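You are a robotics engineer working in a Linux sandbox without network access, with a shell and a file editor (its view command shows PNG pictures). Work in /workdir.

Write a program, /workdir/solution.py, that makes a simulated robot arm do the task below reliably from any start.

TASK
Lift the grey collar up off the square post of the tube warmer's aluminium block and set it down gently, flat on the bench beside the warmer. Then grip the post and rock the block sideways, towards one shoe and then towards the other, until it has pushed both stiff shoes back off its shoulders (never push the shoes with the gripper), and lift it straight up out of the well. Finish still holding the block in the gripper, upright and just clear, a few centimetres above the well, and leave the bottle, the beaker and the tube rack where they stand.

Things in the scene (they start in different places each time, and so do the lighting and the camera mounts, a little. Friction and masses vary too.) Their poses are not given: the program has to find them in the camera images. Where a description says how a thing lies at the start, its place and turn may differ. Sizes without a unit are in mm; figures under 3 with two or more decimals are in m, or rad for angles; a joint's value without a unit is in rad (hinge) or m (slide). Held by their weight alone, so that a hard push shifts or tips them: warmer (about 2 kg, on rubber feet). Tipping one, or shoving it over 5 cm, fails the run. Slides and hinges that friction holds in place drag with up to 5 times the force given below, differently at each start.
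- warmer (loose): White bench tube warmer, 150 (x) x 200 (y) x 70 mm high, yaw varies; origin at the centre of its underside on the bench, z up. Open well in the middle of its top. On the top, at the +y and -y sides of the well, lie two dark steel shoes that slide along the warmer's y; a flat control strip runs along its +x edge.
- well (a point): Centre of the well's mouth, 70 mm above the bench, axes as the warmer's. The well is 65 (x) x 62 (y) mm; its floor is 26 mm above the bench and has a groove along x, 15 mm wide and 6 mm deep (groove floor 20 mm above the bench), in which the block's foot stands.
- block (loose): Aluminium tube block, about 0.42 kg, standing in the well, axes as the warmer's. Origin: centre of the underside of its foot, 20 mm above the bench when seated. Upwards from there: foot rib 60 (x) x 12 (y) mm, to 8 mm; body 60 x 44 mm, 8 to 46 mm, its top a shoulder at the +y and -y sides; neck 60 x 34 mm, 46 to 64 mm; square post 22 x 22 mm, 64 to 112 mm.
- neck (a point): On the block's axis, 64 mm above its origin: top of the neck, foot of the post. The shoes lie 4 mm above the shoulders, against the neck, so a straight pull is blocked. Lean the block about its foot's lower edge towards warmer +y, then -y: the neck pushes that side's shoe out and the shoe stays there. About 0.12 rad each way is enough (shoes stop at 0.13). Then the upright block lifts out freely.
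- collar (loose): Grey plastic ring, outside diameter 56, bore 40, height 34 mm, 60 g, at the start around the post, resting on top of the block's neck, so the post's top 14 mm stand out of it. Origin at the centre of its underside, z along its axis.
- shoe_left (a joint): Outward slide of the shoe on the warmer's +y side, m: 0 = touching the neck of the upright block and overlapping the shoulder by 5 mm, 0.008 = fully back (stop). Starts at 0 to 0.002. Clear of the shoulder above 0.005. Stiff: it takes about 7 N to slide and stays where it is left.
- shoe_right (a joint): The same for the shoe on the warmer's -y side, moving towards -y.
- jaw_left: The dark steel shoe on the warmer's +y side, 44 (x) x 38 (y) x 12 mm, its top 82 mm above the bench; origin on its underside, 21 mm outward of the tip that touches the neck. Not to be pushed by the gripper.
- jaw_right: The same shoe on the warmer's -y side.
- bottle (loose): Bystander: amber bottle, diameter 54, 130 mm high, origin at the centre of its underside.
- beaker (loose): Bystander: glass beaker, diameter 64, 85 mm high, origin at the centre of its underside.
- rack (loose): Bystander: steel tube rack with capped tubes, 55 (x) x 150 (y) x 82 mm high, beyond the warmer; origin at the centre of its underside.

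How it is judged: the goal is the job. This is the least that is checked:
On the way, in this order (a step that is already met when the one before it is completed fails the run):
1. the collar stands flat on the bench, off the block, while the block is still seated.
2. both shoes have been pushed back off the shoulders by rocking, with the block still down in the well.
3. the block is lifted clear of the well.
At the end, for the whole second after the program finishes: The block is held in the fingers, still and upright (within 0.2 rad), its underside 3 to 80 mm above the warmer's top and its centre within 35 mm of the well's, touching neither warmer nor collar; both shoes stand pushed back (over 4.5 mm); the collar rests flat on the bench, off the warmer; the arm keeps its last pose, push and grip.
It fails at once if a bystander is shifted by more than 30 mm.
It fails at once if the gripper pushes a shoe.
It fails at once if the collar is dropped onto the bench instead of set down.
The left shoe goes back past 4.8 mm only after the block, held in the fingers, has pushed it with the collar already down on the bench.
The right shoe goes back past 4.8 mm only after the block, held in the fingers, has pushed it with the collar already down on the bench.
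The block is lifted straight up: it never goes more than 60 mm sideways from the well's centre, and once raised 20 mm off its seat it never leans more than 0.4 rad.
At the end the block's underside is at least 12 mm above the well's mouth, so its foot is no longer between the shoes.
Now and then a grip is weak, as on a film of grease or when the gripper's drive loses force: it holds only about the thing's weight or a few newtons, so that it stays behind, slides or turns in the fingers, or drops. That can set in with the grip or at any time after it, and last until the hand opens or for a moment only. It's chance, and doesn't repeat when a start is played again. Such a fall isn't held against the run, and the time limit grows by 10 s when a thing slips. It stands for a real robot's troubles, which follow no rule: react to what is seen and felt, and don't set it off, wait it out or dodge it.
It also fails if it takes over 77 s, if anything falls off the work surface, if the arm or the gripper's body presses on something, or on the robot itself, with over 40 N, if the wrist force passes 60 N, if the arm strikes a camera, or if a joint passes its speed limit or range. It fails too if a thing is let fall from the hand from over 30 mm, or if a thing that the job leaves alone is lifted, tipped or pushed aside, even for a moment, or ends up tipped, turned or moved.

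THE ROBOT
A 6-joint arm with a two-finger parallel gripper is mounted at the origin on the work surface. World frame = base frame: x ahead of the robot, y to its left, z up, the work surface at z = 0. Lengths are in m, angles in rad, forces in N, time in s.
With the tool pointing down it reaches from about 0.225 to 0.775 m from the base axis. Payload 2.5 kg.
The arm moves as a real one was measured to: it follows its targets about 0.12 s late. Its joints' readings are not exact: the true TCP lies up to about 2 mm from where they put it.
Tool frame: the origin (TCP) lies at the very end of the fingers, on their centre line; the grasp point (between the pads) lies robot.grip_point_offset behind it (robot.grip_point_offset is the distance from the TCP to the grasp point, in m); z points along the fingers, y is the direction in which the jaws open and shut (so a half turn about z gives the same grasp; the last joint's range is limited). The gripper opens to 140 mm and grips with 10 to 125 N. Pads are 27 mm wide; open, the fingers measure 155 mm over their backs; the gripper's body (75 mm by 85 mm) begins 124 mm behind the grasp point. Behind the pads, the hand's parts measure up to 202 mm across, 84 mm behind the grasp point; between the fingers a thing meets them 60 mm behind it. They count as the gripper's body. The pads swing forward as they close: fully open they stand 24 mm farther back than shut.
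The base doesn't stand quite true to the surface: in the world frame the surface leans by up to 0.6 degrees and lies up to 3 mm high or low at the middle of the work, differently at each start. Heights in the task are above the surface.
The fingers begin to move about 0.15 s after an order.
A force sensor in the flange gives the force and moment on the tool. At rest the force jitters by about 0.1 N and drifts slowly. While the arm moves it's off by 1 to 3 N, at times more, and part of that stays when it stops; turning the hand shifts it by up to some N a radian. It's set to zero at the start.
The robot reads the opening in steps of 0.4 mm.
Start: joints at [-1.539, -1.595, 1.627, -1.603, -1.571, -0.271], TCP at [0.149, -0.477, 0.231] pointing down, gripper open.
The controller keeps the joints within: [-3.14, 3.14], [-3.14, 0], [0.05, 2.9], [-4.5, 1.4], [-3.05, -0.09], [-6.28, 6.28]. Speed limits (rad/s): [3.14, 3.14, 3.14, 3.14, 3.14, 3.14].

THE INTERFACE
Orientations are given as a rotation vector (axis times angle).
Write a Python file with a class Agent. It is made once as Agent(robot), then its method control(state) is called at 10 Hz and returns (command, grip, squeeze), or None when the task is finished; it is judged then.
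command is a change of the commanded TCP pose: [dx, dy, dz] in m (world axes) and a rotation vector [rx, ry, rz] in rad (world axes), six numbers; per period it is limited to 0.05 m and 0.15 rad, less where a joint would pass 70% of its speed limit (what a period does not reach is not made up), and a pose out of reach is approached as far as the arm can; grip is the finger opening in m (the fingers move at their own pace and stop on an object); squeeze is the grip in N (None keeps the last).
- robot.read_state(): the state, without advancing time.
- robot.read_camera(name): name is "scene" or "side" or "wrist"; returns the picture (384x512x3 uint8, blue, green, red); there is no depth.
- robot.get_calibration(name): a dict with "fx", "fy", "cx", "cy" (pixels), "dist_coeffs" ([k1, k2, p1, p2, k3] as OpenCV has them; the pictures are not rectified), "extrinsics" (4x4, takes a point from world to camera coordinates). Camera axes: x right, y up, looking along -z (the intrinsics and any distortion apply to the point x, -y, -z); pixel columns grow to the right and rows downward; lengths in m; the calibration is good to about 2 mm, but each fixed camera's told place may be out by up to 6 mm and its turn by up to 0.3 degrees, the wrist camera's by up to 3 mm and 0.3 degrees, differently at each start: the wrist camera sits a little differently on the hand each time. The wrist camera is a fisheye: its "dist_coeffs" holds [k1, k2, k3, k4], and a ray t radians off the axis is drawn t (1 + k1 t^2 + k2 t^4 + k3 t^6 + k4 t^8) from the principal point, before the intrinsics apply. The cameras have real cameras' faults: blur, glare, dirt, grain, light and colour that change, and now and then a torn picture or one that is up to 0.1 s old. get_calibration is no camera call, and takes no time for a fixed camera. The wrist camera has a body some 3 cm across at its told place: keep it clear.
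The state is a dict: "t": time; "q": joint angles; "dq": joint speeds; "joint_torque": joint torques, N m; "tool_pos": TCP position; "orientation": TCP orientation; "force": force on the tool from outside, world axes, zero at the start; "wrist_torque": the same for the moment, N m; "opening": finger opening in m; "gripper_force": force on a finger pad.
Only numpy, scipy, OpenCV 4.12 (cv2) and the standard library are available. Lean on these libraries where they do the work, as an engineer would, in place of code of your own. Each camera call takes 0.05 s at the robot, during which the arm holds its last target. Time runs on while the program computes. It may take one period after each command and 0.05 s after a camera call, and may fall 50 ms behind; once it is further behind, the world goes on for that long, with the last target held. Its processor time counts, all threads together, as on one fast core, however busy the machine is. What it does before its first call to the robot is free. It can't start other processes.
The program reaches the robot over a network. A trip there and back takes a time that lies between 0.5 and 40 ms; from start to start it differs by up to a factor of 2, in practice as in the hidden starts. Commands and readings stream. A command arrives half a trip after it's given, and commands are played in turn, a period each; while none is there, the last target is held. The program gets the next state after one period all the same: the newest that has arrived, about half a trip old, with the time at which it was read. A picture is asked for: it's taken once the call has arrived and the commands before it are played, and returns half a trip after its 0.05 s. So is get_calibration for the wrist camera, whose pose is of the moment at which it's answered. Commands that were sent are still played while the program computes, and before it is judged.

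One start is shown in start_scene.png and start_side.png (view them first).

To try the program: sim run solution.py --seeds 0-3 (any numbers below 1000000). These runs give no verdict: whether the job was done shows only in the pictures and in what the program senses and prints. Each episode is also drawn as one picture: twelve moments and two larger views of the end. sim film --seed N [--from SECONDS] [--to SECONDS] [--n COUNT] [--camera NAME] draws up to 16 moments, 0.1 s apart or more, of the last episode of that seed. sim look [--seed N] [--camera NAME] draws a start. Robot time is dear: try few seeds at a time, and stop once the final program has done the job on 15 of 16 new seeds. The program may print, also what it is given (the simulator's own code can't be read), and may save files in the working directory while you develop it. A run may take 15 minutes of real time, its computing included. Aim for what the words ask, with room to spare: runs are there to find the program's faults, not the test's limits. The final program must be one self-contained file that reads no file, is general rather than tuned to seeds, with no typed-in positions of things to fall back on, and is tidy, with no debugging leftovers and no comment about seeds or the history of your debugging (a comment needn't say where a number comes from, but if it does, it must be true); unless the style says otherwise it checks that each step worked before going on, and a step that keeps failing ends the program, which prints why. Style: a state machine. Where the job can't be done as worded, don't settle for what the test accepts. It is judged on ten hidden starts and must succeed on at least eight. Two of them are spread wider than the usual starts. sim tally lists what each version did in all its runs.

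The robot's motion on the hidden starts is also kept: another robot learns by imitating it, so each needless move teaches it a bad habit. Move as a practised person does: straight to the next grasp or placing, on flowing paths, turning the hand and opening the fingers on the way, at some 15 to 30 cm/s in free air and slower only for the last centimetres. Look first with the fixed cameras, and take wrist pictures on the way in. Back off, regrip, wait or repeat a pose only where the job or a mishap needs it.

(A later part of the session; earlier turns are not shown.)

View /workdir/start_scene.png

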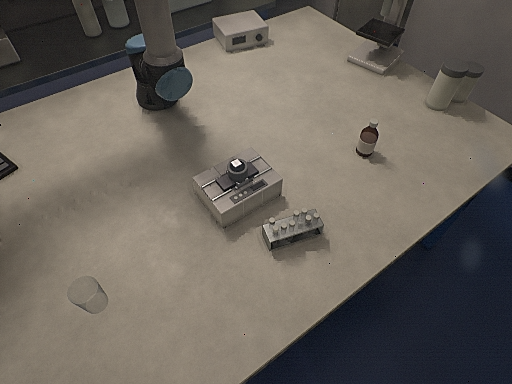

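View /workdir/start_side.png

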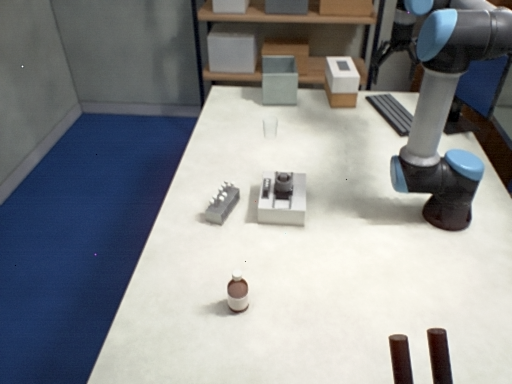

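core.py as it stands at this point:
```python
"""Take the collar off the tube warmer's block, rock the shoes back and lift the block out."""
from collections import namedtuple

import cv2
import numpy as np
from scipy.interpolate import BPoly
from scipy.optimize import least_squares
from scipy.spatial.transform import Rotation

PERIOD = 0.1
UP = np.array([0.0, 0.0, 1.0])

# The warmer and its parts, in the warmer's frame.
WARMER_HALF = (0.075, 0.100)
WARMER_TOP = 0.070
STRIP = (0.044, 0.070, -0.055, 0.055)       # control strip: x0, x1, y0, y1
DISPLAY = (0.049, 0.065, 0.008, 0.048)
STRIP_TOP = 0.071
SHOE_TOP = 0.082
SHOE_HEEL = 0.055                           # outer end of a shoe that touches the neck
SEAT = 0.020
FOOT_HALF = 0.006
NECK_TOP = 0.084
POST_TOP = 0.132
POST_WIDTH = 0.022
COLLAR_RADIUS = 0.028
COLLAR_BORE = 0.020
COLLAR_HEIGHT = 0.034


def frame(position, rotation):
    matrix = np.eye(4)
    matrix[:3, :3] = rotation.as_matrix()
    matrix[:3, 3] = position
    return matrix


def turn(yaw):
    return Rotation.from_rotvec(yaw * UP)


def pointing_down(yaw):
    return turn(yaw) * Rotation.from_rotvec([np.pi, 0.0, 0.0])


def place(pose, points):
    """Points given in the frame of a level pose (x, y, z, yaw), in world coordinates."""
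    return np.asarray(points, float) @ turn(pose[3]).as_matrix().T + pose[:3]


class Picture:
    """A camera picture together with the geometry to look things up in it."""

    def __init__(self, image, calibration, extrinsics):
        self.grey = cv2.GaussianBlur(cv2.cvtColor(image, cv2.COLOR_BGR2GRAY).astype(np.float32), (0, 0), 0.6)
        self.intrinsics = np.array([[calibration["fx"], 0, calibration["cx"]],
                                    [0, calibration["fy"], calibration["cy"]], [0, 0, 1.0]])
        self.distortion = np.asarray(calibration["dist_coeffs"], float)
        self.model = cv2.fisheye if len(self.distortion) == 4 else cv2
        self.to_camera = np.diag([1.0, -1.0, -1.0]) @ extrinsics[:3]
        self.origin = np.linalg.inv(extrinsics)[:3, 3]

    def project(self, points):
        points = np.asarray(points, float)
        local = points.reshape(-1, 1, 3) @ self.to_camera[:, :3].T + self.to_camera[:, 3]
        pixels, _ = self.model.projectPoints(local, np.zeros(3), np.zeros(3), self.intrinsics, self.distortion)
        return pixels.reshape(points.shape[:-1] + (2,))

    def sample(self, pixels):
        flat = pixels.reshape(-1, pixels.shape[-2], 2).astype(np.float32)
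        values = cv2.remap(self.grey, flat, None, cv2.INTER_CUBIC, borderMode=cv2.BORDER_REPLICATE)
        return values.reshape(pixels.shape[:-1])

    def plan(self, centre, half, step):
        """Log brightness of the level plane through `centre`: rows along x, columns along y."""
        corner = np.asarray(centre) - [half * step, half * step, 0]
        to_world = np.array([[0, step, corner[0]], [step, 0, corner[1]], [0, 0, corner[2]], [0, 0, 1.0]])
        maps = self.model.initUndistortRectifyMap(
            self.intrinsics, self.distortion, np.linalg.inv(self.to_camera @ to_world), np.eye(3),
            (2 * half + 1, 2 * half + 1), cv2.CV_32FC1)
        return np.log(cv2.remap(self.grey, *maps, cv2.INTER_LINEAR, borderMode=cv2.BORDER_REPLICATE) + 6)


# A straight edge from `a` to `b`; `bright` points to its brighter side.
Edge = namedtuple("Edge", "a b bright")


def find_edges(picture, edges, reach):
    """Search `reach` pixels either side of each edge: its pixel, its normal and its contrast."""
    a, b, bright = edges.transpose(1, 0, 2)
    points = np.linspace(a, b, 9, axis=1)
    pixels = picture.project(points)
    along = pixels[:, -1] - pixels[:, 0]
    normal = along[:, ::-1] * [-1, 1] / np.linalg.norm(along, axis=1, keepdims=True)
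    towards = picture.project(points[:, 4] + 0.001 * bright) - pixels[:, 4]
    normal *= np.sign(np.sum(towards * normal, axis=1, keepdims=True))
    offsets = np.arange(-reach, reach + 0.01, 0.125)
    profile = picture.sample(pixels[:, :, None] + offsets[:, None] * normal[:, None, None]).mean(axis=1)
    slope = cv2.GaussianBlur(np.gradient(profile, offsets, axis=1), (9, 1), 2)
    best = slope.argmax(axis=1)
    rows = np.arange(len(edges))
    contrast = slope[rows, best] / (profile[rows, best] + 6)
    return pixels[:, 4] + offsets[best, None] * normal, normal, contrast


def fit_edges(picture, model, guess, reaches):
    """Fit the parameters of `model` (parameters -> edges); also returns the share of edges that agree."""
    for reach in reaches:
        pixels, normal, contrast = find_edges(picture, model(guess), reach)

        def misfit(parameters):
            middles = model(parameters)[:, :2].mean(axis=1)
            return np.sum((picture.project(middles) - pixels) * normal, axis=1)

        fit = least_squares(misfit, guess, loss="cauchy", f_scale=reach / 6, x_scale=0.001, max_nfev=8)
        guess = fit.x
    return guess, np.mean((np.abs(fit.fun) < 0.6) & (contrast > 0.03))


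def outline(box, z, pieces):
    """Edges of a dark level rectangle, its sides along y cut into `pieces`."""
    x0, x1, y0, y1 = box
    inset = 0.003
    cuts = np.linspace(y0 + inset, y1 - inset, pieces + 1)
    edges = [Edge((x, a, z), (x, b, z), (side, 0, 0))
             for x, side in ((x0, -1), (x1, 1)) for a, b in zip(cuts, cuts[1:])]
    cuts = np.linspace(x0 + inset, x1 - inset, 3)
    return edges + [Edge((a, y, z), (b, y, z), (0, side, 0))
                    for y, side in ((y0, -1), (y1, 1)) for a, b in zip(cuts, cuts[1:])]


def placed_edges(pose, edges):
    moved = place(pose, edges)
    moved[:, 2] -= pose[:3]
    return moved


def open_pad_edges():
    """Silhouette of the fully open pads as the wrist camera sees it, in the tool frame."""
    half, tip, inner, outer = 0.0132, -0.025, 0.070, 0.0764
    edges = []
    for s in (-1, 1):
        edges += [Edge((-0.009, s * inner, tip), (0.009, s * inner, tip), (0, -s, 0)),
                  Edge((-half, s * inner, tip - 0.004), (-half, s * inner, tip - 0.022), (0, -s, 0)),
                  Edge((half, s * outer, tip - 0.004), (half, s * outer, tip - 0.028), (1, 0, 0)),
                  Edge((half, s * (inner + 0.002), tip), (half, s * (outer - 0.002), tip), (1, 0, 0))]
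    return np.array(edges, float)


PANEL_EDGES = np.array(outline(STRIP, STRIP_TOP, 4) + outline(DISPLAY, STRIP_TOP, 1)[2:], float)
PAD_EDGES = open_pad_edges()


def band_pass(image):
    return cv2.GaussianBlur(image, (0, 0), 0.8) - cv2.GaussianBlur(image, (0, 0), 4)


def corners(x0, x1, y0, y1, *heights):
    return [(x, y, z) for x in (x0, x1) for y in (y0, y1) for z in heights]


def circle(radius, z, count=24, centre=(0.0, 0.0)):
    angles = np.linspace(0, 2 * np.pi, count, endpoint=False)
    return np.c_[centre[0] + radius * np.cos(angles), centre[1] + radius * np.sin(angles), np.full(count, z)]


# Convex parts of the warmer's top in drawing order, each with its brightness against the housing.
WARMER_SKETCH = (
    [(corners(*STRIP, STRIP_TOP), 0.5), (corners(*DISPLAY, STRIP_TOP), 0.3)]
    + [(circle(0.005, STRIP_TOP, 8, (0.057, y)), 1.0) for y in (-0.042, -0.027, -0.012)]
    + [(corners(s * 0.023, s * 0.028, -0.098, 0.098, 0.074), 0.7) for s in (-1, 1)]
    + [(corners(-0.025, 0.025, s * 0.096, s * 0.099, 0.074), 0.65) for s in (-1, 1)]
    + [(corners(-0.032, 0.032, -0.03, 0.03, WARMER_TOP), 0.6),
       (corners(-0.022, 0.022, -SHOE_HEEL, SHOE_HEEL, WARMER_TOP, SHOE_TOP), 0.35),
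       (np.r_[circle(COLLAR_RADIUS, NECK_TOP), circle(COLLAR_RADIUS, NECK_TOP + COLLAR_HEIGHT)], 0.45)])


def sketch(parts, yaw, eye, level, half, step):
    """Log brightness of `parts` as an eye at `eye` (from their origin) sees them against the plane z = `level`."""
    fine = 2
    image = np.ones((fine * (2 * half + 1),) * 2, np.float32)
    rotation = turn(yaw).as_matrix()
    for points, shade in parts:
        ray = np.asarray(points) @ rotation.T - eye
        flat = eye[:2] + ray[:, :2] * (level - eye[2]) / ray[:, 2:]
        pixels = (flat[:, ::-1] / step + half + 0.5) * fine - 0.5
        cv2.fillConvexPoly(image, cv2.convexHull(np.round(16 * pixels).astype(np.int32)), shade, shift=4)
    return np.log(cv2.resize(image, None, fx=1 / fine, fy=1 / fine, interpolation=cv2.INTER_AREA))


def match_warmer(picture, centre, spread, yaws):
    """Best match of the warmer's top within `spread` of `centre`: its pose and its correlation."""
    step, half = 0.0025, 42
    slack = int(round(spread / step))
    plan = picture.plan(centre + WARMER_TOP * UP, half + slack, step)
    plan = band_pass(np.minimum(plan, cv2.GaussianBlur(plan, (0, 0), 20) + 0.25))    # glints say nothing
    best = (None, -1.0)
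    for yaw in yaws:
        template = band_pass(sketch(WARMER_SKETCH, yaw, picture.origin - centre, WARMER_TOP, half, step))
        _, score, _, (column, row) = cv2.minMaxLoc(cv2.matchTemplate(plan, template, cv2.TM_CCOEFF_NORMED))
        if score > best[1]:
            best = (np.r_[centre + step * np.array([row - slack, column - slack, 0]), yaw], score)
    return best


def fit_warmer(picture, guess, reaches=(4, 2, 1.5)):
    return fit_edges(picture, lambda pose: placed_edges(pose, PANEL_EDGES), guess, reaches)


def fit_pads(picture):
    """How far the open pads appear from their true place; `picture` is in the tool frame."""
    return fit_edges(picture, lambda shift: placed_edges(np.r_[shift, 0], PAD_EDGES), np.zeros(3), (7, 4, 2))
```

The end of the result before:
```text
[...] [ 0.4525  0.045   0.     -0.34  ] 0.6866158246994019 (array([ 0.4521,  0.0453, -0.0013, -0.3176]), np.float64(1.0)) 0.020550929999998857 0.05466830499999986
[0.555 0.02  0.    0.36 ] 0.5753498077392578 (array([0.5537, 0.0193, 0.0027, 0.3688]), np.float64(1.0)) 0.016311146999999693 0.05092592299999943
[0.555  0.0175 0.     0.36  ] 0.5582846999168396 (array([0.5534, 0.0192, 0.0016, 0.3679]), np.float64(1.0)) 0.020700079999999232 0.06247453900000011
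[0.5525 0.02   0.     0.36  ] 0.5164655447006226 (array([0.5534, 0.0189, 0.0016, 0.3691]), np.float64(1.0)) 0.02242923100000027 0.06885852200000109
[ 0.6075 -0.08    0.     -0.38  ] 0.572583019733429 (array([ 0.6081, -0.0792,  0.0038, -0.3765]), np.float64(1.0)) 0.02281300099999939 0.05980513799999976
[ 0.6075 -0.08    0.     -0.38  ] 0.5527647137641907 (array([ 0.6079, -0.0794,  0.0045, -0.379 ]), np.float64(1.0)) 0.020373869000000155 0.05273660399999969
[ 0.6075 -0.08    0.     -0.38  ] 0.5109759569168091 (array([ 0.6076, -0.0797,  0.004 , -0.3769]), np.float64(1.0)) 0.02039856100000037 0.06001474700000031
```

```bash
cd /workdir; python3 - <<'E'
s=open('core.py').read()
a=s.index('def match_warmer');b=s.index('def fit_warmer')
s=s[:a]+'''def match_warmer(pictures, centre, spread, yaws):
    """Where within `spread` of `centre` the pictures agree best on the warmer: its pose and the correlation."""
    step, half = 0.0025, 42
    slack = int(round(spread / step))
    plans = [picture.plan(centre + WARMER_TOP * UP, half + slack, step) for picture in pictures]
    plans = [band_pass(np.minimum(plan, cv2.blur(plan, (61, 61)) + 0.25)) for plan in plans]    # cut off glints
    best = (None, -1.0)
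    for yaw in yaws:
        scores = [cv2.matchTemplate(
            plan, band_pass(sketch(WARMER_SKETCH, yaw, picture.origin - centre, WARMER_TOP, half, step)),
            cv2.TM_CCOEFF_NORMED) for picture, plan in zip(pictures, plans)]
        if len(scores) > 1:     # two cameras disagree by some millimetres
            scores = [cv2.blur(cv2.dilate(score, np.ones((3, 3))), (3, 3)) for score in scores]
        _, score, _, (column, row) = cv2.minMaxLoc(np.mean(scores, axis=0))
        if score > best[1]:
            best = (np.r_[centre + step * np.array([row - slack, column - slack, 0]), yaw], score)
    return best


'''+s[b:]
s=s.replace('import BPoly','import BSpline')
s+='''

def route(points, speed, start_speed=0.0, end_speed=0.0, acceleration=0.6):
    """Positions one period apart, and the share of the way done, on a curve that rounds the corners of `points`."""
    degree = min(2, len(points) - 1)
    knots = np.r_[np.zeros(degree), np.linspace(0, 1, len(points) - degree + 1), np.ones(degree)]
    curve = BSpline(knots, np.array(points, float), degree)(np.linspace(0, 1, 400))
    steps = np.linalg.norm(np.diff(curve, axis=0), axis=1) + 1e-9
    way = np.r_[0, np.cumsum(steps)]
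    tangents = np.diff(curve, axis=0) / steps[:, None]
    bend = np.linalg.norm(np.gradient(tangents, axis=0), axis=1) / steps
    limit = np.r_[start_speed, np.minimum(speed, np.sqrt(1.5 * acceleration / (bend[1:] + 1e-6))), end_speed]
    pace = np.sqrt(np.min(limit ** 2 + 2 * acceleration * np.abs(way[:, None] - way), axis=1))
    times = np.r_[0, np.cumsum(2 * steps / (pace[1:] + pace[:-1]))]
    ticks = np.linspace(0, times[-1], int(np.ceil(times[-1] / PERIOD)) + 1)[1:]
    positions = np.stack([np.interp(ticks, times, axis) for axis in curve.T], axis=1)
    return zip(positions, ticks / times[-1])


def ease(share):
    share = np.clip(share, 0, 1)
    return share * share * (3 - 2 * share)
'''
open('core.py','w').write(s)
E
cat > e2.txt <<'E'

import pickle
np.set_printoptions(precision=4,suppress=True,linewidth=160)
class Agent:
    def __init__(s,r): s.r=r;s.g=s.run();s.log=[];s.pics=[];s.grip=.14;s.sq=15;s.tag='';s.mount=None
    def control(s,st):
        s.st=st
        try: c=next(s.g)
        except StopIteration:
            pickle.dump((s.log,s.pics,s.w),open(f'/workdir/data/p2_{s.w[0]:.2f}_{s.w[1]:.2f}.pkl','wb'));return None
        s.log.append((st,s.p.copy(),s.R.as_rotvec(),s.grip,s.tag))
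        return c,s.grip,s.sq
    def to(s,p,Q):
        c=np.r_[p-s.p,(Q*s.R.inv()).as_rotvec()];s.p=np.array(p);s.R=Q;return c
    def move(s,pts,Q,v,v0=0,v1=0):
        R0=s.R;w=(Q*R0.inv()).as_rotvec()
        for p,u in route([s.p]+pts,v,v0,v1): yield s.to(p,Rotation.from_rotvec(w*ease(u/.85))*R0)
    def wait(s,n):
        for _ in range(n): yield np.zeros(6)
    def tool(s):
        st=s.r.read_state();return frame(st['tool_pos'],Rotation.from_rotvec(st['orientation']))
    def pic(s):
        im=s.r.read_camera('wrist');E=s.mount@np.linalg.inv(s.tool());s.pics.append((s.tag,im,s.cal,E,s.r.read_state()));return Picture(im,s.cal,E)
    def run(s):
        r=s.r;s.p=s.st['tool_pos'].copy();s.R=Rotation.from_rotvec(s.st['orientation'])
        P=[Picture(r.read_camera(n),r.get_calibration(n),r.get_calibration(n)['extrinsics']) for n in('scene','side')]
        s.cal=r.get_calibration('wrist');s.mount=s.cal['extrinsics']@s.tool()
        sh,q=fit_pads(Picture(r.read_camera('wrist'),s.cal,s.mount));s.mount=s.mount@frame(sh,turn(0))
        w,sc=match_warmer(P,np.array([.5,0,0]),.32,np.arange(-1.5,1.5,.1));print(w,sc,sh,q);s.w=w
        Q=pointing_down(w[3]);s.grip=.09;s.tag='go'
        yield from s.move([place(w,[0,0,.25]),place(w,[0,0,.165])],Q,.3,0,.08)
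        P=s.pic();w,sc=match_warmer([P],w[:3],.025,w[3]+np.arange(-.08,.09,.04));w,q=fit_warmer(P,w);print(w,sc,q);w[2]=0
        Q=pointing_down(w[3])
        yield from s.move([place(w,[0,0,.135]),place(w,[0,0,.093])],Q,.12,.06)
        s.grip=.04;s.tag='gripc';yield from s.wait(3)
        w,q=fit_warmer(s.pic(),w,(6,3,1.5));print(w,q);s.w=w;yield from s.wait(3)
        z=s.p[2]-w[2];s.tag='carry'
        yield from s.move([place(w,[0,0,z+.045]),place(w,[0,0,z+.07])],Q,.15,0,0);s.pic()
        yield from s.move([place(w,[-.135,0,z+.07]),place(w,[-.135,0,z-.084+.005])],Q,.25,0,.01)
        s.tag='touch';f0=s.st['force'][2]
        for k in range(14):
            yield s.to(s.p-.001*UP,Q)
            if s.st['force'][2]-f0>4:break
        print('touch',s.st['tool_pos'][2]-(w[2]+z-.084))
        s.grip=.075;s.tag='open';yield from s.wait(4);s.pic()
        s.tag='back'
        yield from s.move([place(w,[-.135,0,.08])],Q,.2);s.pic();s.grip=.045
        yield from s.move([place(w,[-.135,0,.16]),place(w,[0,0,.16]),place(w,[0,0,.093])],Q,.25)
        s.tag='pre';yield from s.wait(3);s.pic()
        s.tag='gripp';s.grip=0;s.sq=100;yield from s.wait(8);s.pic()
        s.tag='press';f0=s.st['force'][2]
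        for k in range(6):
            yield s.to(s.p-.00025*UP,Q);yield from s.wait(3)
            if s.st['force'][2]-f0>10:break
        p0=s.p.copy();ax=turn(w[3]).apply([-1,0,0])
        def pose(a):
            piv=place(w,[0,np.sign(a)*.006,SEAT]);T=Rotation.from_rotvec(ax*a);return piv+T.apply(p0-piv),T*Q
        for a0,a1 in((0,.115),(.115,0),(0,-.115),(-.115,0)):
            for a in np.linspace(a0,a1,16 if a0==0 else 8)[1:]:
                s.tag=f'{a:.3f}';yield s.to(*pose(a))
                if np.linalg.norm(s.st['force'])>48:break
            yield from s.wait(3);s.pic()
        s.tag='lift'
        for k in range(10):
            yield s.to(s.p+.001*UP,Q)
            if s.st['force'][2]-f0<-20:return
        yield from s.move([s.p+.075*UP],Q,.08);yield from s.wait(4);s.pic()
E
cat core.py e2.txt > p2.py; sim run p2.py --seeds 0-2
cat > show.py <<'E'
from core import *
import pickle,sys
np.set_printoptions(precision=1,suppress=True,linewidth=200,floatmode='fixed',sign=' ')
log,pics,w=pickle.load(open(sys.argv[1],'rb'))[:3];Ri=turn(-w[3])
for st,p,r,g,tag in log:
    if len(sys.argv)>2 and tag in sys.argv[2].split(','):continue
    a=(Ri*Rotation.from_rotvec(st['orientation'])*pointing_down(0).inv()).as_rotvec()
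    print(f"{st['t']:5.2f} {tag:8s}",Ri.apply(p-w[:3])*1e3,Ri.apply(st['tool_pos']-w[:3])*1e3,f"{-a[0]:.3f}",Ri.apply(st['force']),f"{Ri.apply(st['wrist_torque'])[0]:.2f} {st['opening']*1e3:.1f} {st['gripper_force']:.0f}")
E
ls data/p2*; python3 show.py $(ls data/p2*|head -1) go,back
```

```text
seed 0: ran (22.61 s, 0.12 s of it while the program computed)
  peaks (forces smoothed over 0.04 s; joint_speed as a share of its limit): {'wrist_N': 25.19, 'joint_speed': 0.24}
  printed:
    [ 0.6025 -0.08    0.     -0.4   ] 0.5920587778091431 [-0.0014  0.0002 -0.0009] 1.0
    [ 0.6114 -0.0767 -0.0085 -0.383 ] 0.5318353772163391 1.0
    [ 0.6088 -0.0804  0.0032 -0.3773] 1.0
    touch -0.00028209071646335265
seed 1: ran (22.4 s, 0.07 s of it while the program computed)
  peaks (forces smoothed over 0.04 s; joint_speed as a share of its limit): {'wrist_N': 25.92, 'joint_speed': 0.23}
  printed:
    [0.5575 0.015  0.     0.4   ] 0.44782882928848267 [-0.001  -0.0026 -0.0006] 1.0
    [ 0.5566  0.0204 -0.0072  0.3619] 0.527037501335144 0.875
    [0.5552 0.0168 0.0009 0.3683] 1.0
    touch 0.0005711100649064896
seed 2: ran (22.02 s, 0.07 s of it while the program computed)
  peaks (forces smoothed over 0.04 s; joint_speed as a share of its limit): {'wrist_N': 30.28, 'joint_speed': 0.26}
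  printed:
    [ 0.4575  0.0475  0.     -0.3   ] 0.6002227663993835 [-0.002  -0.      0.0001] 1.0
    [ 0.455   0.0478 -0.0161 -0.3189] 0.677311897277832 0.8125
    [ 0.454   0.0448 -0.0001 -0.3213] 1.0
    touch -0.00041404509549705995
seed 0 drawn, picture: /workdir/pics/film_23_0.png
seed 1 drawn, picture: /workdir/pics/film_23_1.png
seed 2 drawn, picture: /workdir/pics/film_23_2.png
3 run
data/p2_0.45_0.04.pkl
data/p2_0.56_0.02.pkl
data/p2_0.61_-0.08.pkl
 3.63 gripc    [-0.0  3.2 93.1] [-0.1  3.2 98.1] 0.000 [-0.3  0.8 -0.3] -0.01 89.9 0
 3.73 gripc    [-0.0  3.2 93.1] [-0.1  3.2 94.4] 0.000 [-0.4  0.5 -0.2] -0.00 89.9 0
 3.83 gripc    [-0.0  3.2 93.1] [-0.1  3.2 93.3] 0.000 [-0.7  1.0  0.4] -0.01 82.1 0
 3.93 gripc    [-0.0  3.2 93.1] [-0.0  3.1 93.2] 0.000 [-0.4  1.5  0.7] 0.10 57.4 0
 4.09 gripc    [-0.0  3.2 93.1] [  0.1   3.2  93.3] -0.000 [-0.8  0.9  3.4] 0.03 54.8 15
 4.19 gripc    [-0.0  3.2 93.1] [  0.1   3.2  93.3] -0.000 [-0.9  1.0  3.2] 0.04 54.8 15
 4.29 carry    [-0.0  3.0 95.5] [  0.1   3.2  93.3] -0.000 [-0.8  1.0  3.0] 0.03 54.8 15
 4.39 carry    [ -0.0   2.5 102.7] [-0.0  3.1 93.5] 0.000 [-0.3  0.8 -0.2] -0.00 54.8 15
 4.49 carry    [ -0.0   1.8 114.7] [-0.2  3.0 95.7] 0.000 [-0.6  1.7 -1.0] 0.01 54.8 15
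 4.59 carry    [ -0.0   1.0 128.1] [ -0.2   2.5 101.9] 0.000 [-0.3  1.1 -1.5] 0.02 54.8 15
 4.69 carry    [ -0.0   0.4 141.5] [ -0.1   1.9 112.4] 0.000 [-0.0  0.4 -0.3] 0.00 54.8 15
 4.79 carry    [ -0.0   0.1 153.5] [   0.0    1.2  125.1] 0.000 [ 0.3  1.5 -1.0] 0.01 54.8 15
 4.89 carry    [ -0.0   0.0 160.7] [   0.1    0.6  138.3] 0.000 [ 0.1  0.3 -0.7] 0.00 54.8 15
 4.99 carry    [   0.0    0.0  163.1] [   0.2    0.3  150.1] -0.000 [-0.6  0.8 -1.3] 0.00 54.8 15
 5.09 carry    [ -2.7   0.0 163.1] [   0.2    0.1  158.2] -0.000 [ 0.2  0.6 -0.9] 0.01 54.8 15
 5.25 carry    [-10.7  -0.0 162.9] [ -0.3   0.0 162.6] -0.000 [-0.1  0.8 -0.5] 0.00 54.8 15
 5.35 carry    [-24.1   0.0 161.8] [ -3.0  -0.0 162.9] 0.000 [-0.0  0.9 -0.6] 0.00 54.8 15
 5.45 carry    [-42.5   0.0 158.7] [-10.1  -0.0 162.7] 0.000 [ 0.7  0.6 -0.9] 0.01 54.8 15
 5.55 carry    [-64.6  -0.0 151.6] [-22.2  -0.0 161.7] 0.000 [ 0.3  0.6 -0.1] 0.00 54.8 15
 5.65 carry    [-85.2  -0.0 140.2] [-39.3   0.0 158.9] -0.000 [ 0.4  1.2 -0.5] 0.00 54.8 15
 5.75 carry    [-102.6   -0.0  124.3] [-59.7   0.1 152.6] -0.000 [ 0.3  0.6 -0.1] 0.00 54.8 15
 5.85 carry    [-116.0   -0.0  104.9] [-80.0   0.1 142.1] -0.000 [-0.4  0.2  0.3] 0.00 54.8 15
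 5.95 carry    [-125.3   -0.0   83.2] [-97.7   0.1 127.3] -0.000 [-0.7  0.7 -0.7] 0.01 54.8 15
 6.05 carry    [-131.1   -0.0   60.5] [-111.8    0.1  108.8] -0.000 [-2.0  0.8  1.1] 0.00 54.8 15
 6.15 carry    [-133.8   -0.0   41.0] [-122.0    0.1   87.8] -0.000 [-1.1  1.9 -0.4] -0.01 54.8 15
 6.25 carry    [-134.7   -0.0   26.7] [-128.7    0.1   65.8] -0.000 [-0.5 -0.0 -0.6] -0.00 54.8 15
 6.35 carry    [-135.0    0.0   17.7] [-132.5    0.1   46.1] 0.000 [-1.2  1.8 -1.0] 0.01 54.8 15
 6.45 carry    [-135.0    0.0   14.1] [-134.3   -0.0   30.9] 0.000 [-0.4  0.8 -0.7] 0.00 54.8 15
 6.55 touch    [-135.0    0.0   13.1] [-135.0   -0.0   20.8] 0.000 [ 0.2  1.0 -1.3] 0.00 54.8 15
 6.65 touch    [-135.0    0.0   12.1] [-135.2   -0.1   15.6] 0.000 [-0.4  0.8 -1.2] -0.01 54.8 15
 6.75 touch    [-135.0    0.0   11.1] [-135.1   -0.0   13.6] 0.000 [ 0.4  1.3 -0.7] 0.00 54.8 15
 6.85 touch    [-135.0    0.0   10.1] [-135.1   -0.0   12.4] 0.000 [ 0.4  0.9 -0.1] -0.01 54.8 15
 6.95 touch    [-135.0    0.0    9.1] [-135.0   -0.0   11.3] 0.000 [-0.1  1.1 -0.4] -0.00 54.8 15
 7.05 touch    [-135.0    0.0    8.1] [-135.1   -0.0   10.3] 0.000 [-0.3  0.7 -0.1] -0.01 54.8 15
 7.15 touch    [-135.0    0.0    7.1] [-135.0   -0.0    9.3] -0.000 [-0.3  1.1  0.1] -0.01 54.8 15
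 7.25 open     [-135.0    0.0    7.1] [-134.5    0.1    8.7] -0.000 [-3.5 -0.4 16.2] -0.05 54.8 16
 7.35 open     [-135.0    0.0    7.1] [-133.8    0.2    8.5] -0.001 [-7.0 -0.3 31.0] -0.33 54.8 17
 7.45 open     [-135.0    0.0    7.1] [-134.4    0.1    7.8] -0.000 [-0.8  0.8 -0.2] -0.01 62.7 0
 7.55 open     [-135.0    0.0    7.1] [-135.0   -0.0    7.2] -0.000 [-0.6  0.8  0.0] 0.00 75.0 0
 9.88 pre      [  0.0   0.0  93.0] [-0.6 -0.1 98.8] 0.000 [-0.1  0.9 -1.4] 0.01 45.1 0
 9.98 pre      [  0.0   0.0  93.0] [-0.2 -0.0 94.5] 0.000 [-0.2  0.6 -0.2] 0.01 45.1 0
10.08 pre      [  0.0   0.0  93.0] [-0.1 -0.0 93.3] 0.000 [-0.2  0.9  0.2] 0.00 45.1 0
10.18 gripp    [  0.0   0.0  93.0] [-0.0 -0.0 93.0] 0.000 [-0.2  0.5  0.1] 0.00 45.1 0
10.35 gripp    [  0.0   0.0  93.0] [-0.0  0.0 93.0] 0.000 [-0.3  0.7 -0.1] 0.00 45.1 0
10.45 gripp    [  0.0   0.0  93.0] [-0.0 -0.0 93.0] -0.000 [-0.2  0.8 -0.2] 0.00 36.9 0
10.55 gripp    [  0.0   0.0  93.0] [  0.3   0.0  93.4] -0.000 [-0.6  0.9  4.8] 0.04 19.0 98
10.65 gripp    [  0.0   0.0  93.0] [  0.3   0.1  93.4] -0.000 [-0.5  0.6  5.4] 0.02 19.0 98
10.75 gripp    [  0.0   0.0  93.0] [  0.3   0.1  93.4] -0.000 [-0.5  0.7  5.1] 0.03 19.0 98
10.85 gripp    [  0.0   0.0  93.0] [  0.3   0.0  93.4] -0.000 [-0.4  0.6  5.3] 0.02 19.0 98
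10.95 gripp    [  0.0   0.0  93.0] [  0.3   0.1  93.4] -0.000 [-0.5  0.5  5.5] 0.03 19.0 98
11.05 press    [  0.0   0.0  92.8] [  0.3   0.0  93.4] -0.000 [-0.4  0.6  5.3] 0.02 19.0 98
11.21 press    [  0.0   0.0  92.8] [  0.3   0.0  93.4] -0.000 [-0.7  0.3  6.7] -0.00 19.0 98
11.31 press    [  0.0   0.0  92.8] [  0.4   0.0  93.3] -0.000 [-1.7  0.2  9.4] -0.07 19.0 98
11.41 press    [  0.0   0.0  92.8] [  0.4   0.0  93.3] -0.000 [-2.0  0.3  9.7] -0.09 19.0 98
11.51 press    [  0.0   0.0  92.5] [  0.4   0.0  93.3] -0.000 [-2.1  0.2  9.7] -0.10 19.0 98
11.61 press    [  0.0   0.0  92.5] [  0.4   0.1  93.3] -0.000 [-2.6  0.4 10.8] -0.11 19.0 98
11.71 press    [  0.0   0.0  92.5] [  0.4   0.1  93.3] -0.000 [-3.1 -0.1 13.4] -0.18 19.0 99
11.81 press    [  0.0   0.0  92.5] [  0.4   0.1  93.3] -0.000 [-2.8 -0.1 13.3] -0.17 19.0 99
11.91 press    [  0.0   0.0  92.3] [  0.5   0.1  93.3] -0.000 [-3.0  0.3 13.3] -0.17 19.0 99
12.01 press    [  0.0   0.0  92.3] [  0.5   0.1  93.2] -0.000 [-3.2 -0.1 14.7] -0.20 19.0 99
12.11 press    [  0.0   0.0  92.3] [  0.6   0.1  93.2] -0.000 [-3.2  0.1 15.8] -0.19 19.0 99
12.21 press    [  0.0   0.0  92.3] [  0.7   0.1  93.2] -0.000 [-3.1  0.1 16.0] -0.20 19.0 99
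12.31 0.008    [  0.0   0.6  92.3] [  0.6   0.1  93.2] -0.000 [-3.1  0.0 16.1] -0.19 19.0 99
12.41 0.015    [  0.0   1.1  92.3] [  0.6   0.2  93.2] 0.001 [-3.5  0.3 16.1] -0.03 19.0 99
12.51 0.023    [  0.0   1.7  92.4] [  0.6   0.6  93.3] 0.006 [-2.9  0.3 15.4] -0.00 19.0 99
12.61 0.031    [  0.0   2.2  92.4] [  0.6   1.1  93.3] 0.013 [-3.2 -0.0 14.7] -0.03 19.0 99
12.71 0.038    [  0.0   2.8  92.4] [  0.6   1.7  93.3] 0.021 [-3.1  0.2 15.4] -0.04 19.0 99
12.81 0.046    [-0.0  3.3 92.4] [  0.6   2.1  93.3] 0.029 [-2.8 -1.3 14.5] -0.55 19.0 99
12.91 0.054    [-0.0  3.9 92.5] [  0.7   2.4  93.3] 0.037 [-1.9 -3.7 13.3] -1.39 19.0 99
13.01 0.061    [-0.0  4.4 92.5] [  0.8   2.6  93.3] 0.046 [-1.4 -5.8 13.0] -2.25 19.0 99
13.11 0.069    [  0.0   5.0  92.5] [  0.8   2.9  93.3] 0.054 [-0.8 -7.4 13.0] -2.64 19.0 99
13.21 0.077    [  0.0   5.6  92.5] [  0.8   3.5  93.3] 0.061 [-1.2 -7.4 12.4] -2.61 19.0 99
13.31 0.084    [-0.0  6.1 92.5] [  0.8   4.0  93.3] 0.069 [-1.2 -6.8 12.3] -2.61 19.0 99
13.41 0.092    [-0.0  6.7 92.5] [  0.8   4.6  93.3] 0.077 [-1.0 -7.5 11.9] -2.60 19.0 99
13.51 0.100    [  0.0   7.2  92.5] [  0.8   5.1  93.3] 0.084 [-1.2 -7.0 12.1] -2.60 19.0 99
13.61 0.107    [  0.0   7.8  92.5] [  0.8   5.7  93.3] 0.092 [-0.9 -7.3 11.4] -2.61 19.0 99
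13.71 0.115    [  0.0   8.3  92.5] [  0.7   6.2  93.3] 0.100 [-0.8 -7.1 11.2] -2.60 19.0 99
13.81 0.115    [  0.0   8.3  92.5] [  0.7   6.8  93.3] 0.107 [-0.5 -6.9 11.3] -2.60 19.0 99
13.91 0.115    [  0.0   8.3  92.5] [  0.7   7.2  93.3] 0.114 [-0.6 -7.3 11.6] -2.78 19.0 99
14.01 0.115    [  0.0   8.3  92.5] [  0.8   7.4  93.3] 0.116 [-0.6 -7.7 11.6] -2.79 19.0 99
14.11 0.099    [  0.0   7.1  92.5] [  0.8   7.4  93.3] 0.117 [-0.2 -7.2 11.5] -2.75 19.0 99
14.27 0.082    [  0.0   5.9  92.5] [  0.8   7.3  93.3] 0.114 [-0.4 -5.4 11.0] -2.43 19.0 99
14.37 0.066    [-0.0  4.8 92.5] [  0.7   6.9  93.3] 0.102 [ 0.1 -1.5 10.9] -1.23 19.0 98
14.47 0.049    [-0.0  3.6 92.5] [  0.7   5.9  93.3] 0.086 [-0.3 -1.6 10.6] -1.22 19.0 98
14.57 0.033    [-0.0  2.4 92.4] [  0.7   4.7  93.3] 0.070 [-0.7 -1.2 11.5] -1.24 19.0 98
14.67 0.016    [  0.0   1.2  92.3] [  0.8   3.5  93.3] 0.054 [-0.1 -1.0 12.0] -1.27 19.0 98
14.77 0.000    [  0.0   0.0  92.3] [  0.8   2.3  93.2] 0.037 [-0.8 -1.5 12.0] -1.31 19.0 98
14.87 0.000    [  0.0   0.0  92.3] [  0.8   1.1  93.2] 0.021 [-0.5 -2.2 13.0] -1.36 19.0 99
14.97 0.000    [  0.0   0.0  92.3] [  0.9   0.0  93.2] 0.007 [-0.9 -2.1 14.3] -1.25 19.0 99
15.07 0.000    [  0.0   0.0  92.3] [ 0.9 -0.3 93.2] 0.002 [-1.2 -1.6 14.1] -1.27 19.0 99
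15.17 -0.008   [-0.0 -0.6 92.3] [ 0.9 -0.4 93.2] 0.001 [-1.3 -1.9 14.0] -1.36 19.0 99
15.33 -0.015   [-0.0 -1.1 92.3] [ 0.9 -0.4 93.3] -0.000 [-1.1 -1.0 13.7] -1.13 19.0 99
15.43 -0.023   [-0.0 -1.7 92.4] [ 0.9 -0.7 93.2] -0.006 [ 0.1 -1.1 13.3] -1.04 19.0 99
15.53 -0.031   [-0.0 -2.2 92.4] [ 0.9 -1.2 93.3] -0.013 [-0.5  0.6 12.8] -0.46 19.0 99
15.63 -0.038   [-0.0 -2.8 92.4] [ 0.9 -1.4 93.3] -0.022 [-0.4  3.2 12.1] 0.43 19.0 99
15.73 -0.046   [ 0.0 -3.3 92.4] [ 0.8 -1.6 93.3] -0.030 [  0.2   5.1  11.9] 1.30 19.0 98
15.83 -0.054   [ 0.0 -3.9 92.5] [ 0.8 -1.9 93.3] -0.038 [-0.1  7.9 11.1] 2.14 19.0 98
15.93 -0.061   [ 0.0 -4.4 92.5] [ 0.7 -2.1 93.4] -0.047 [  0.1   9.8  10.9] 2.69 19.0 99
16.03 -0.069   [-0.0 -5.0 92.5] [ 0.7 -2.7 93.4] -0.054 [  0.1   8.9  11.3] 2.65 19.0 99
16.13 -0.077   [-0.0 -5.6 92.5] [ 0.7 -3.3 93.4] -0.062 [  0.0   9.0  10.4] 2.66 19.0 99
16.23 -0.084   [ 0.0 -6.1 92.5] [ 0.7 -3.8 93.4] -0.070 [  1.2   8.7  10.5] 2.67 19.0 99
16.33 -0.092   [ 0.0 -6.7 92.5] [ 0.7 -4.4 93.4] -0.077 [  0.6   9.3  10.2] 2.67 19.0 99
16.43 -0.100   [-0.0 -7.2 92.5] [ 0.7 -4.9 93.4] -0.085 [ 0.7  9.2  9.8] 2.69 19.0 99
16.53 -0.107   [-0.0 -7.8 92.5] [ 0.7 -5.5 93.4] -0.093 [ 0.8  8.9  9.9] 2.70 19.0 99
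16.63 -0.115   [-0.0 -8.3 92.5] [ 0.7 -6.0 93.4] -0.100 [  0.0   9.1  10.0] 2.69 19.0 99
16.73 -0.115   [-0.0 -8.3 92.5] [ 0.7 -6.6 93.4] -0.108 [ 0.7  8.5  9.7] 2.69 19.0 99
16.83 -0.115   [-0.0 -8.3 92.5] [ 0.7 -7.1 93.3] -0.115 [ 0.7  8.6  9.7] 2.75 19.0 98
16.93 -0.115   [-0.0 -8.3 92.5] [ 0.7 -7.3 93.3] -0.117 [ 0.4  8.4  9.7] 2.75 19.0 98
17.03 -0.099   [-0.0 -7.1 92.5] [ 0.7 -7.3 93.3] -0.117 [ 0.7  8.4  9.2] 2.71 19.0 98
17.20 -0.082   [-0.0 -5.9 92.5] [ 0.7 -7.2 93.3] -0.115 [ 0.3  6.9  9.7] 2.41 19.0 99
17.30 -0.066   [ 0.0 -4.8 92.5] [ 0.7 -6.8 93.3] -0.102 [-0.3  3.1 11.3] 1.18 19.0 99
17.40 -0.049   [ 0.0 -3.6 92.5] [ 0.7 -5.8 93.3] -0.087 [-0.6  3.4 11.3] 1.21 19.0 99
17.50 -0.033   [ 0.0 -2.4 92.4] [ 0.7 -4.6 93.3] -0.071 [  0.2   3.2  10.5] 1.22 19.0 99
17.60 -0.016   [-0.0 -1.2 92.3] [ 0.7 -3.4 93.3] -0.054 [  0.2   3.3  11.7] 1.23 19.0 99
17.70 0.000    [  0.0   0.0  92.3] [ 0.7 -2.2 93.3] -0.038 [-0.2  2.7 11.3] 1.02 19.0 99
17.80 0.000    [  0.0   0.0  92.3] [ 0.7 -1.0 93.2] -0.021 [-1.1  2.8 12.4] 1.07 19.0 99
17.90 0.000    [  0.0   0.0  92.3] [  0.7   0.1  93.2] -0.007 [-1.3  3.1 13.2] 0.94 19.0 99
18.00 0.000    [  0.0   0.0  92.3] [  0.8   0.4  93.2] -0.003 [-0.9  2.9 13.7] 0.94 19.0 99
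18.10 lift     [  0.0   0.0  93.3] [  0.8   0.5  93.2] -0.002 [-1.0  3.2 13.8] 1.03 19.0 99
18.27 lift     [  0.0   0.0  94.3] [  0.7   0.4  93.3] -0.001 [ 0.1  2.7  9.4] 0.77 19.0 99
18.37 lift     [  0.0   0.0  95.3] [  0.3   0.1  93.5] -0.000 [ 0.3  1.2 -0.2] 0.15 19.0 98
18.47 lift     [  0.0   0.0  96.3] [-0.3 -0.0 93.8] 0.000 [-0.6  1.0 -4.3] 0.02 19.0 98
18.57 lift     [  0.0   0.0  97.3] [-0.3 -0.1 94.7] 0.000 [-0.4  1.3 -5.1] 0.02 19.0 98
18.67 lift     [  0.0   0.0  98.3] [-0.3 -0.0 95.7] 0.000 [ 0.1  0.9 -4.9] 0.02 19.0 98
18.77 lift     [  0.0   0.0  99.3] [-0.3 -0.1 96.7] 0.000 [-0.1  1.2 -5.0] 0.03 19.0 98
18.87 lift     [   0.0    0.0  100.3] [-0.4 -0.0 97.7] 0.000 [-0.1  1.4 -4.9] 0.02 19.0 98
18.97 lift     [   0.0    0.0  101.3] [-0.3 -0.0 98.7] 0.000 [-0.5  1.7 -5.1] 0.02 19.0 98
19.07 lift     [   0.0    0.0  102.3] [-0.3 -0.0 99.7] 0.000 [-0.6  0.8 -5.0] 0.03 19.0 98
19.17 lift     [ -0.0  -0.0 105.1] [ -0.3  -0.1 100.7] 0.000 [-0.7  1.2 -5.0] 0.02 19.0 98
19.27 lift     [   0.0    0.0  112.5] [ -0.4  -0.0 101.9] 0.000 [-0.4  0.9 -5.2] 0.02 19.0 98
19.37 lift     [   0.0    0.0  120.3] [ -0.5  -0.1 104.7] 0.000 [-0.2  0.9 -6.0] 0.03 19.0 98
19.47 lift     [ -0.0   0.0 128.1] [ -0.4  -0.1 110.8] 0.000 [ 0.1  1.4 -5.2] 0.02 19.0 98
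19.57 lift     [  0.0  -0.0 135.9] [ -0.3  -0.1 118.2] 0.000 [-0.6  1.0 -5.3] 0.02 19.0 98
19.67 lift     [   0.0    0.0  143.6] [ -0.3  -0.0 126.0] 0.000 [ 0.2  0.6 -5.3] 0.03 19.0 98
19.77 lift     [   0.0    0.0  151.4] [ -0.3  -0.0 133.7] 0.000 [ 0.1  1.2 -4.8] 0.03 19.0 98
19.87 lift     [   0.0    0.0  159.2] [ -0.2  -0.0 141.5] 0.000 [-0.9  1.1 -5.4] 0.03 19.0 98
19.97 lift     [  0.0  -0.0 167.0] [ -0.2  -0.0 149.3] 0.000 [-0.4  1.3 -6.1] 0.02 19.0 98
20.07 lift     [   0.0    0.0  174.4] [ -0.2  -0.0 157.1] 0.000 [-0.3  0.6 -4.8] 0.03 19.0 98
20.17 lift     [   0.0    0.0  177.3] [ -0.2  -0.0 164.8] 0.000 [-0.5  0.7 -5.1] 0.02 19.0 98
20.27 lift     [   0.0    0.0  177.3] [ -0.1  -0.0 171.8] 0.000 [-0.4  1.4 -4.8] 0.03 19.0 98
20.37 lift     [   0.0    0.0  177.3] [ -0.1  -0.0 175.6] 0.000 [-0.5  0.6 -4.9] 0.03 19.0 98
20.47 lift     [   0.0    0.0  177.3] [ -0.2  -0.0 176.7] 0.000 [-0.2  1.0 -5.1] 0.02 19.0 98
20.57 lift     [   0.0    0.0  177.3] [ -0.2  -0.0 176.9] 0.000 [-0.0  0.7 -5.5] 0.03 19.0 98
```

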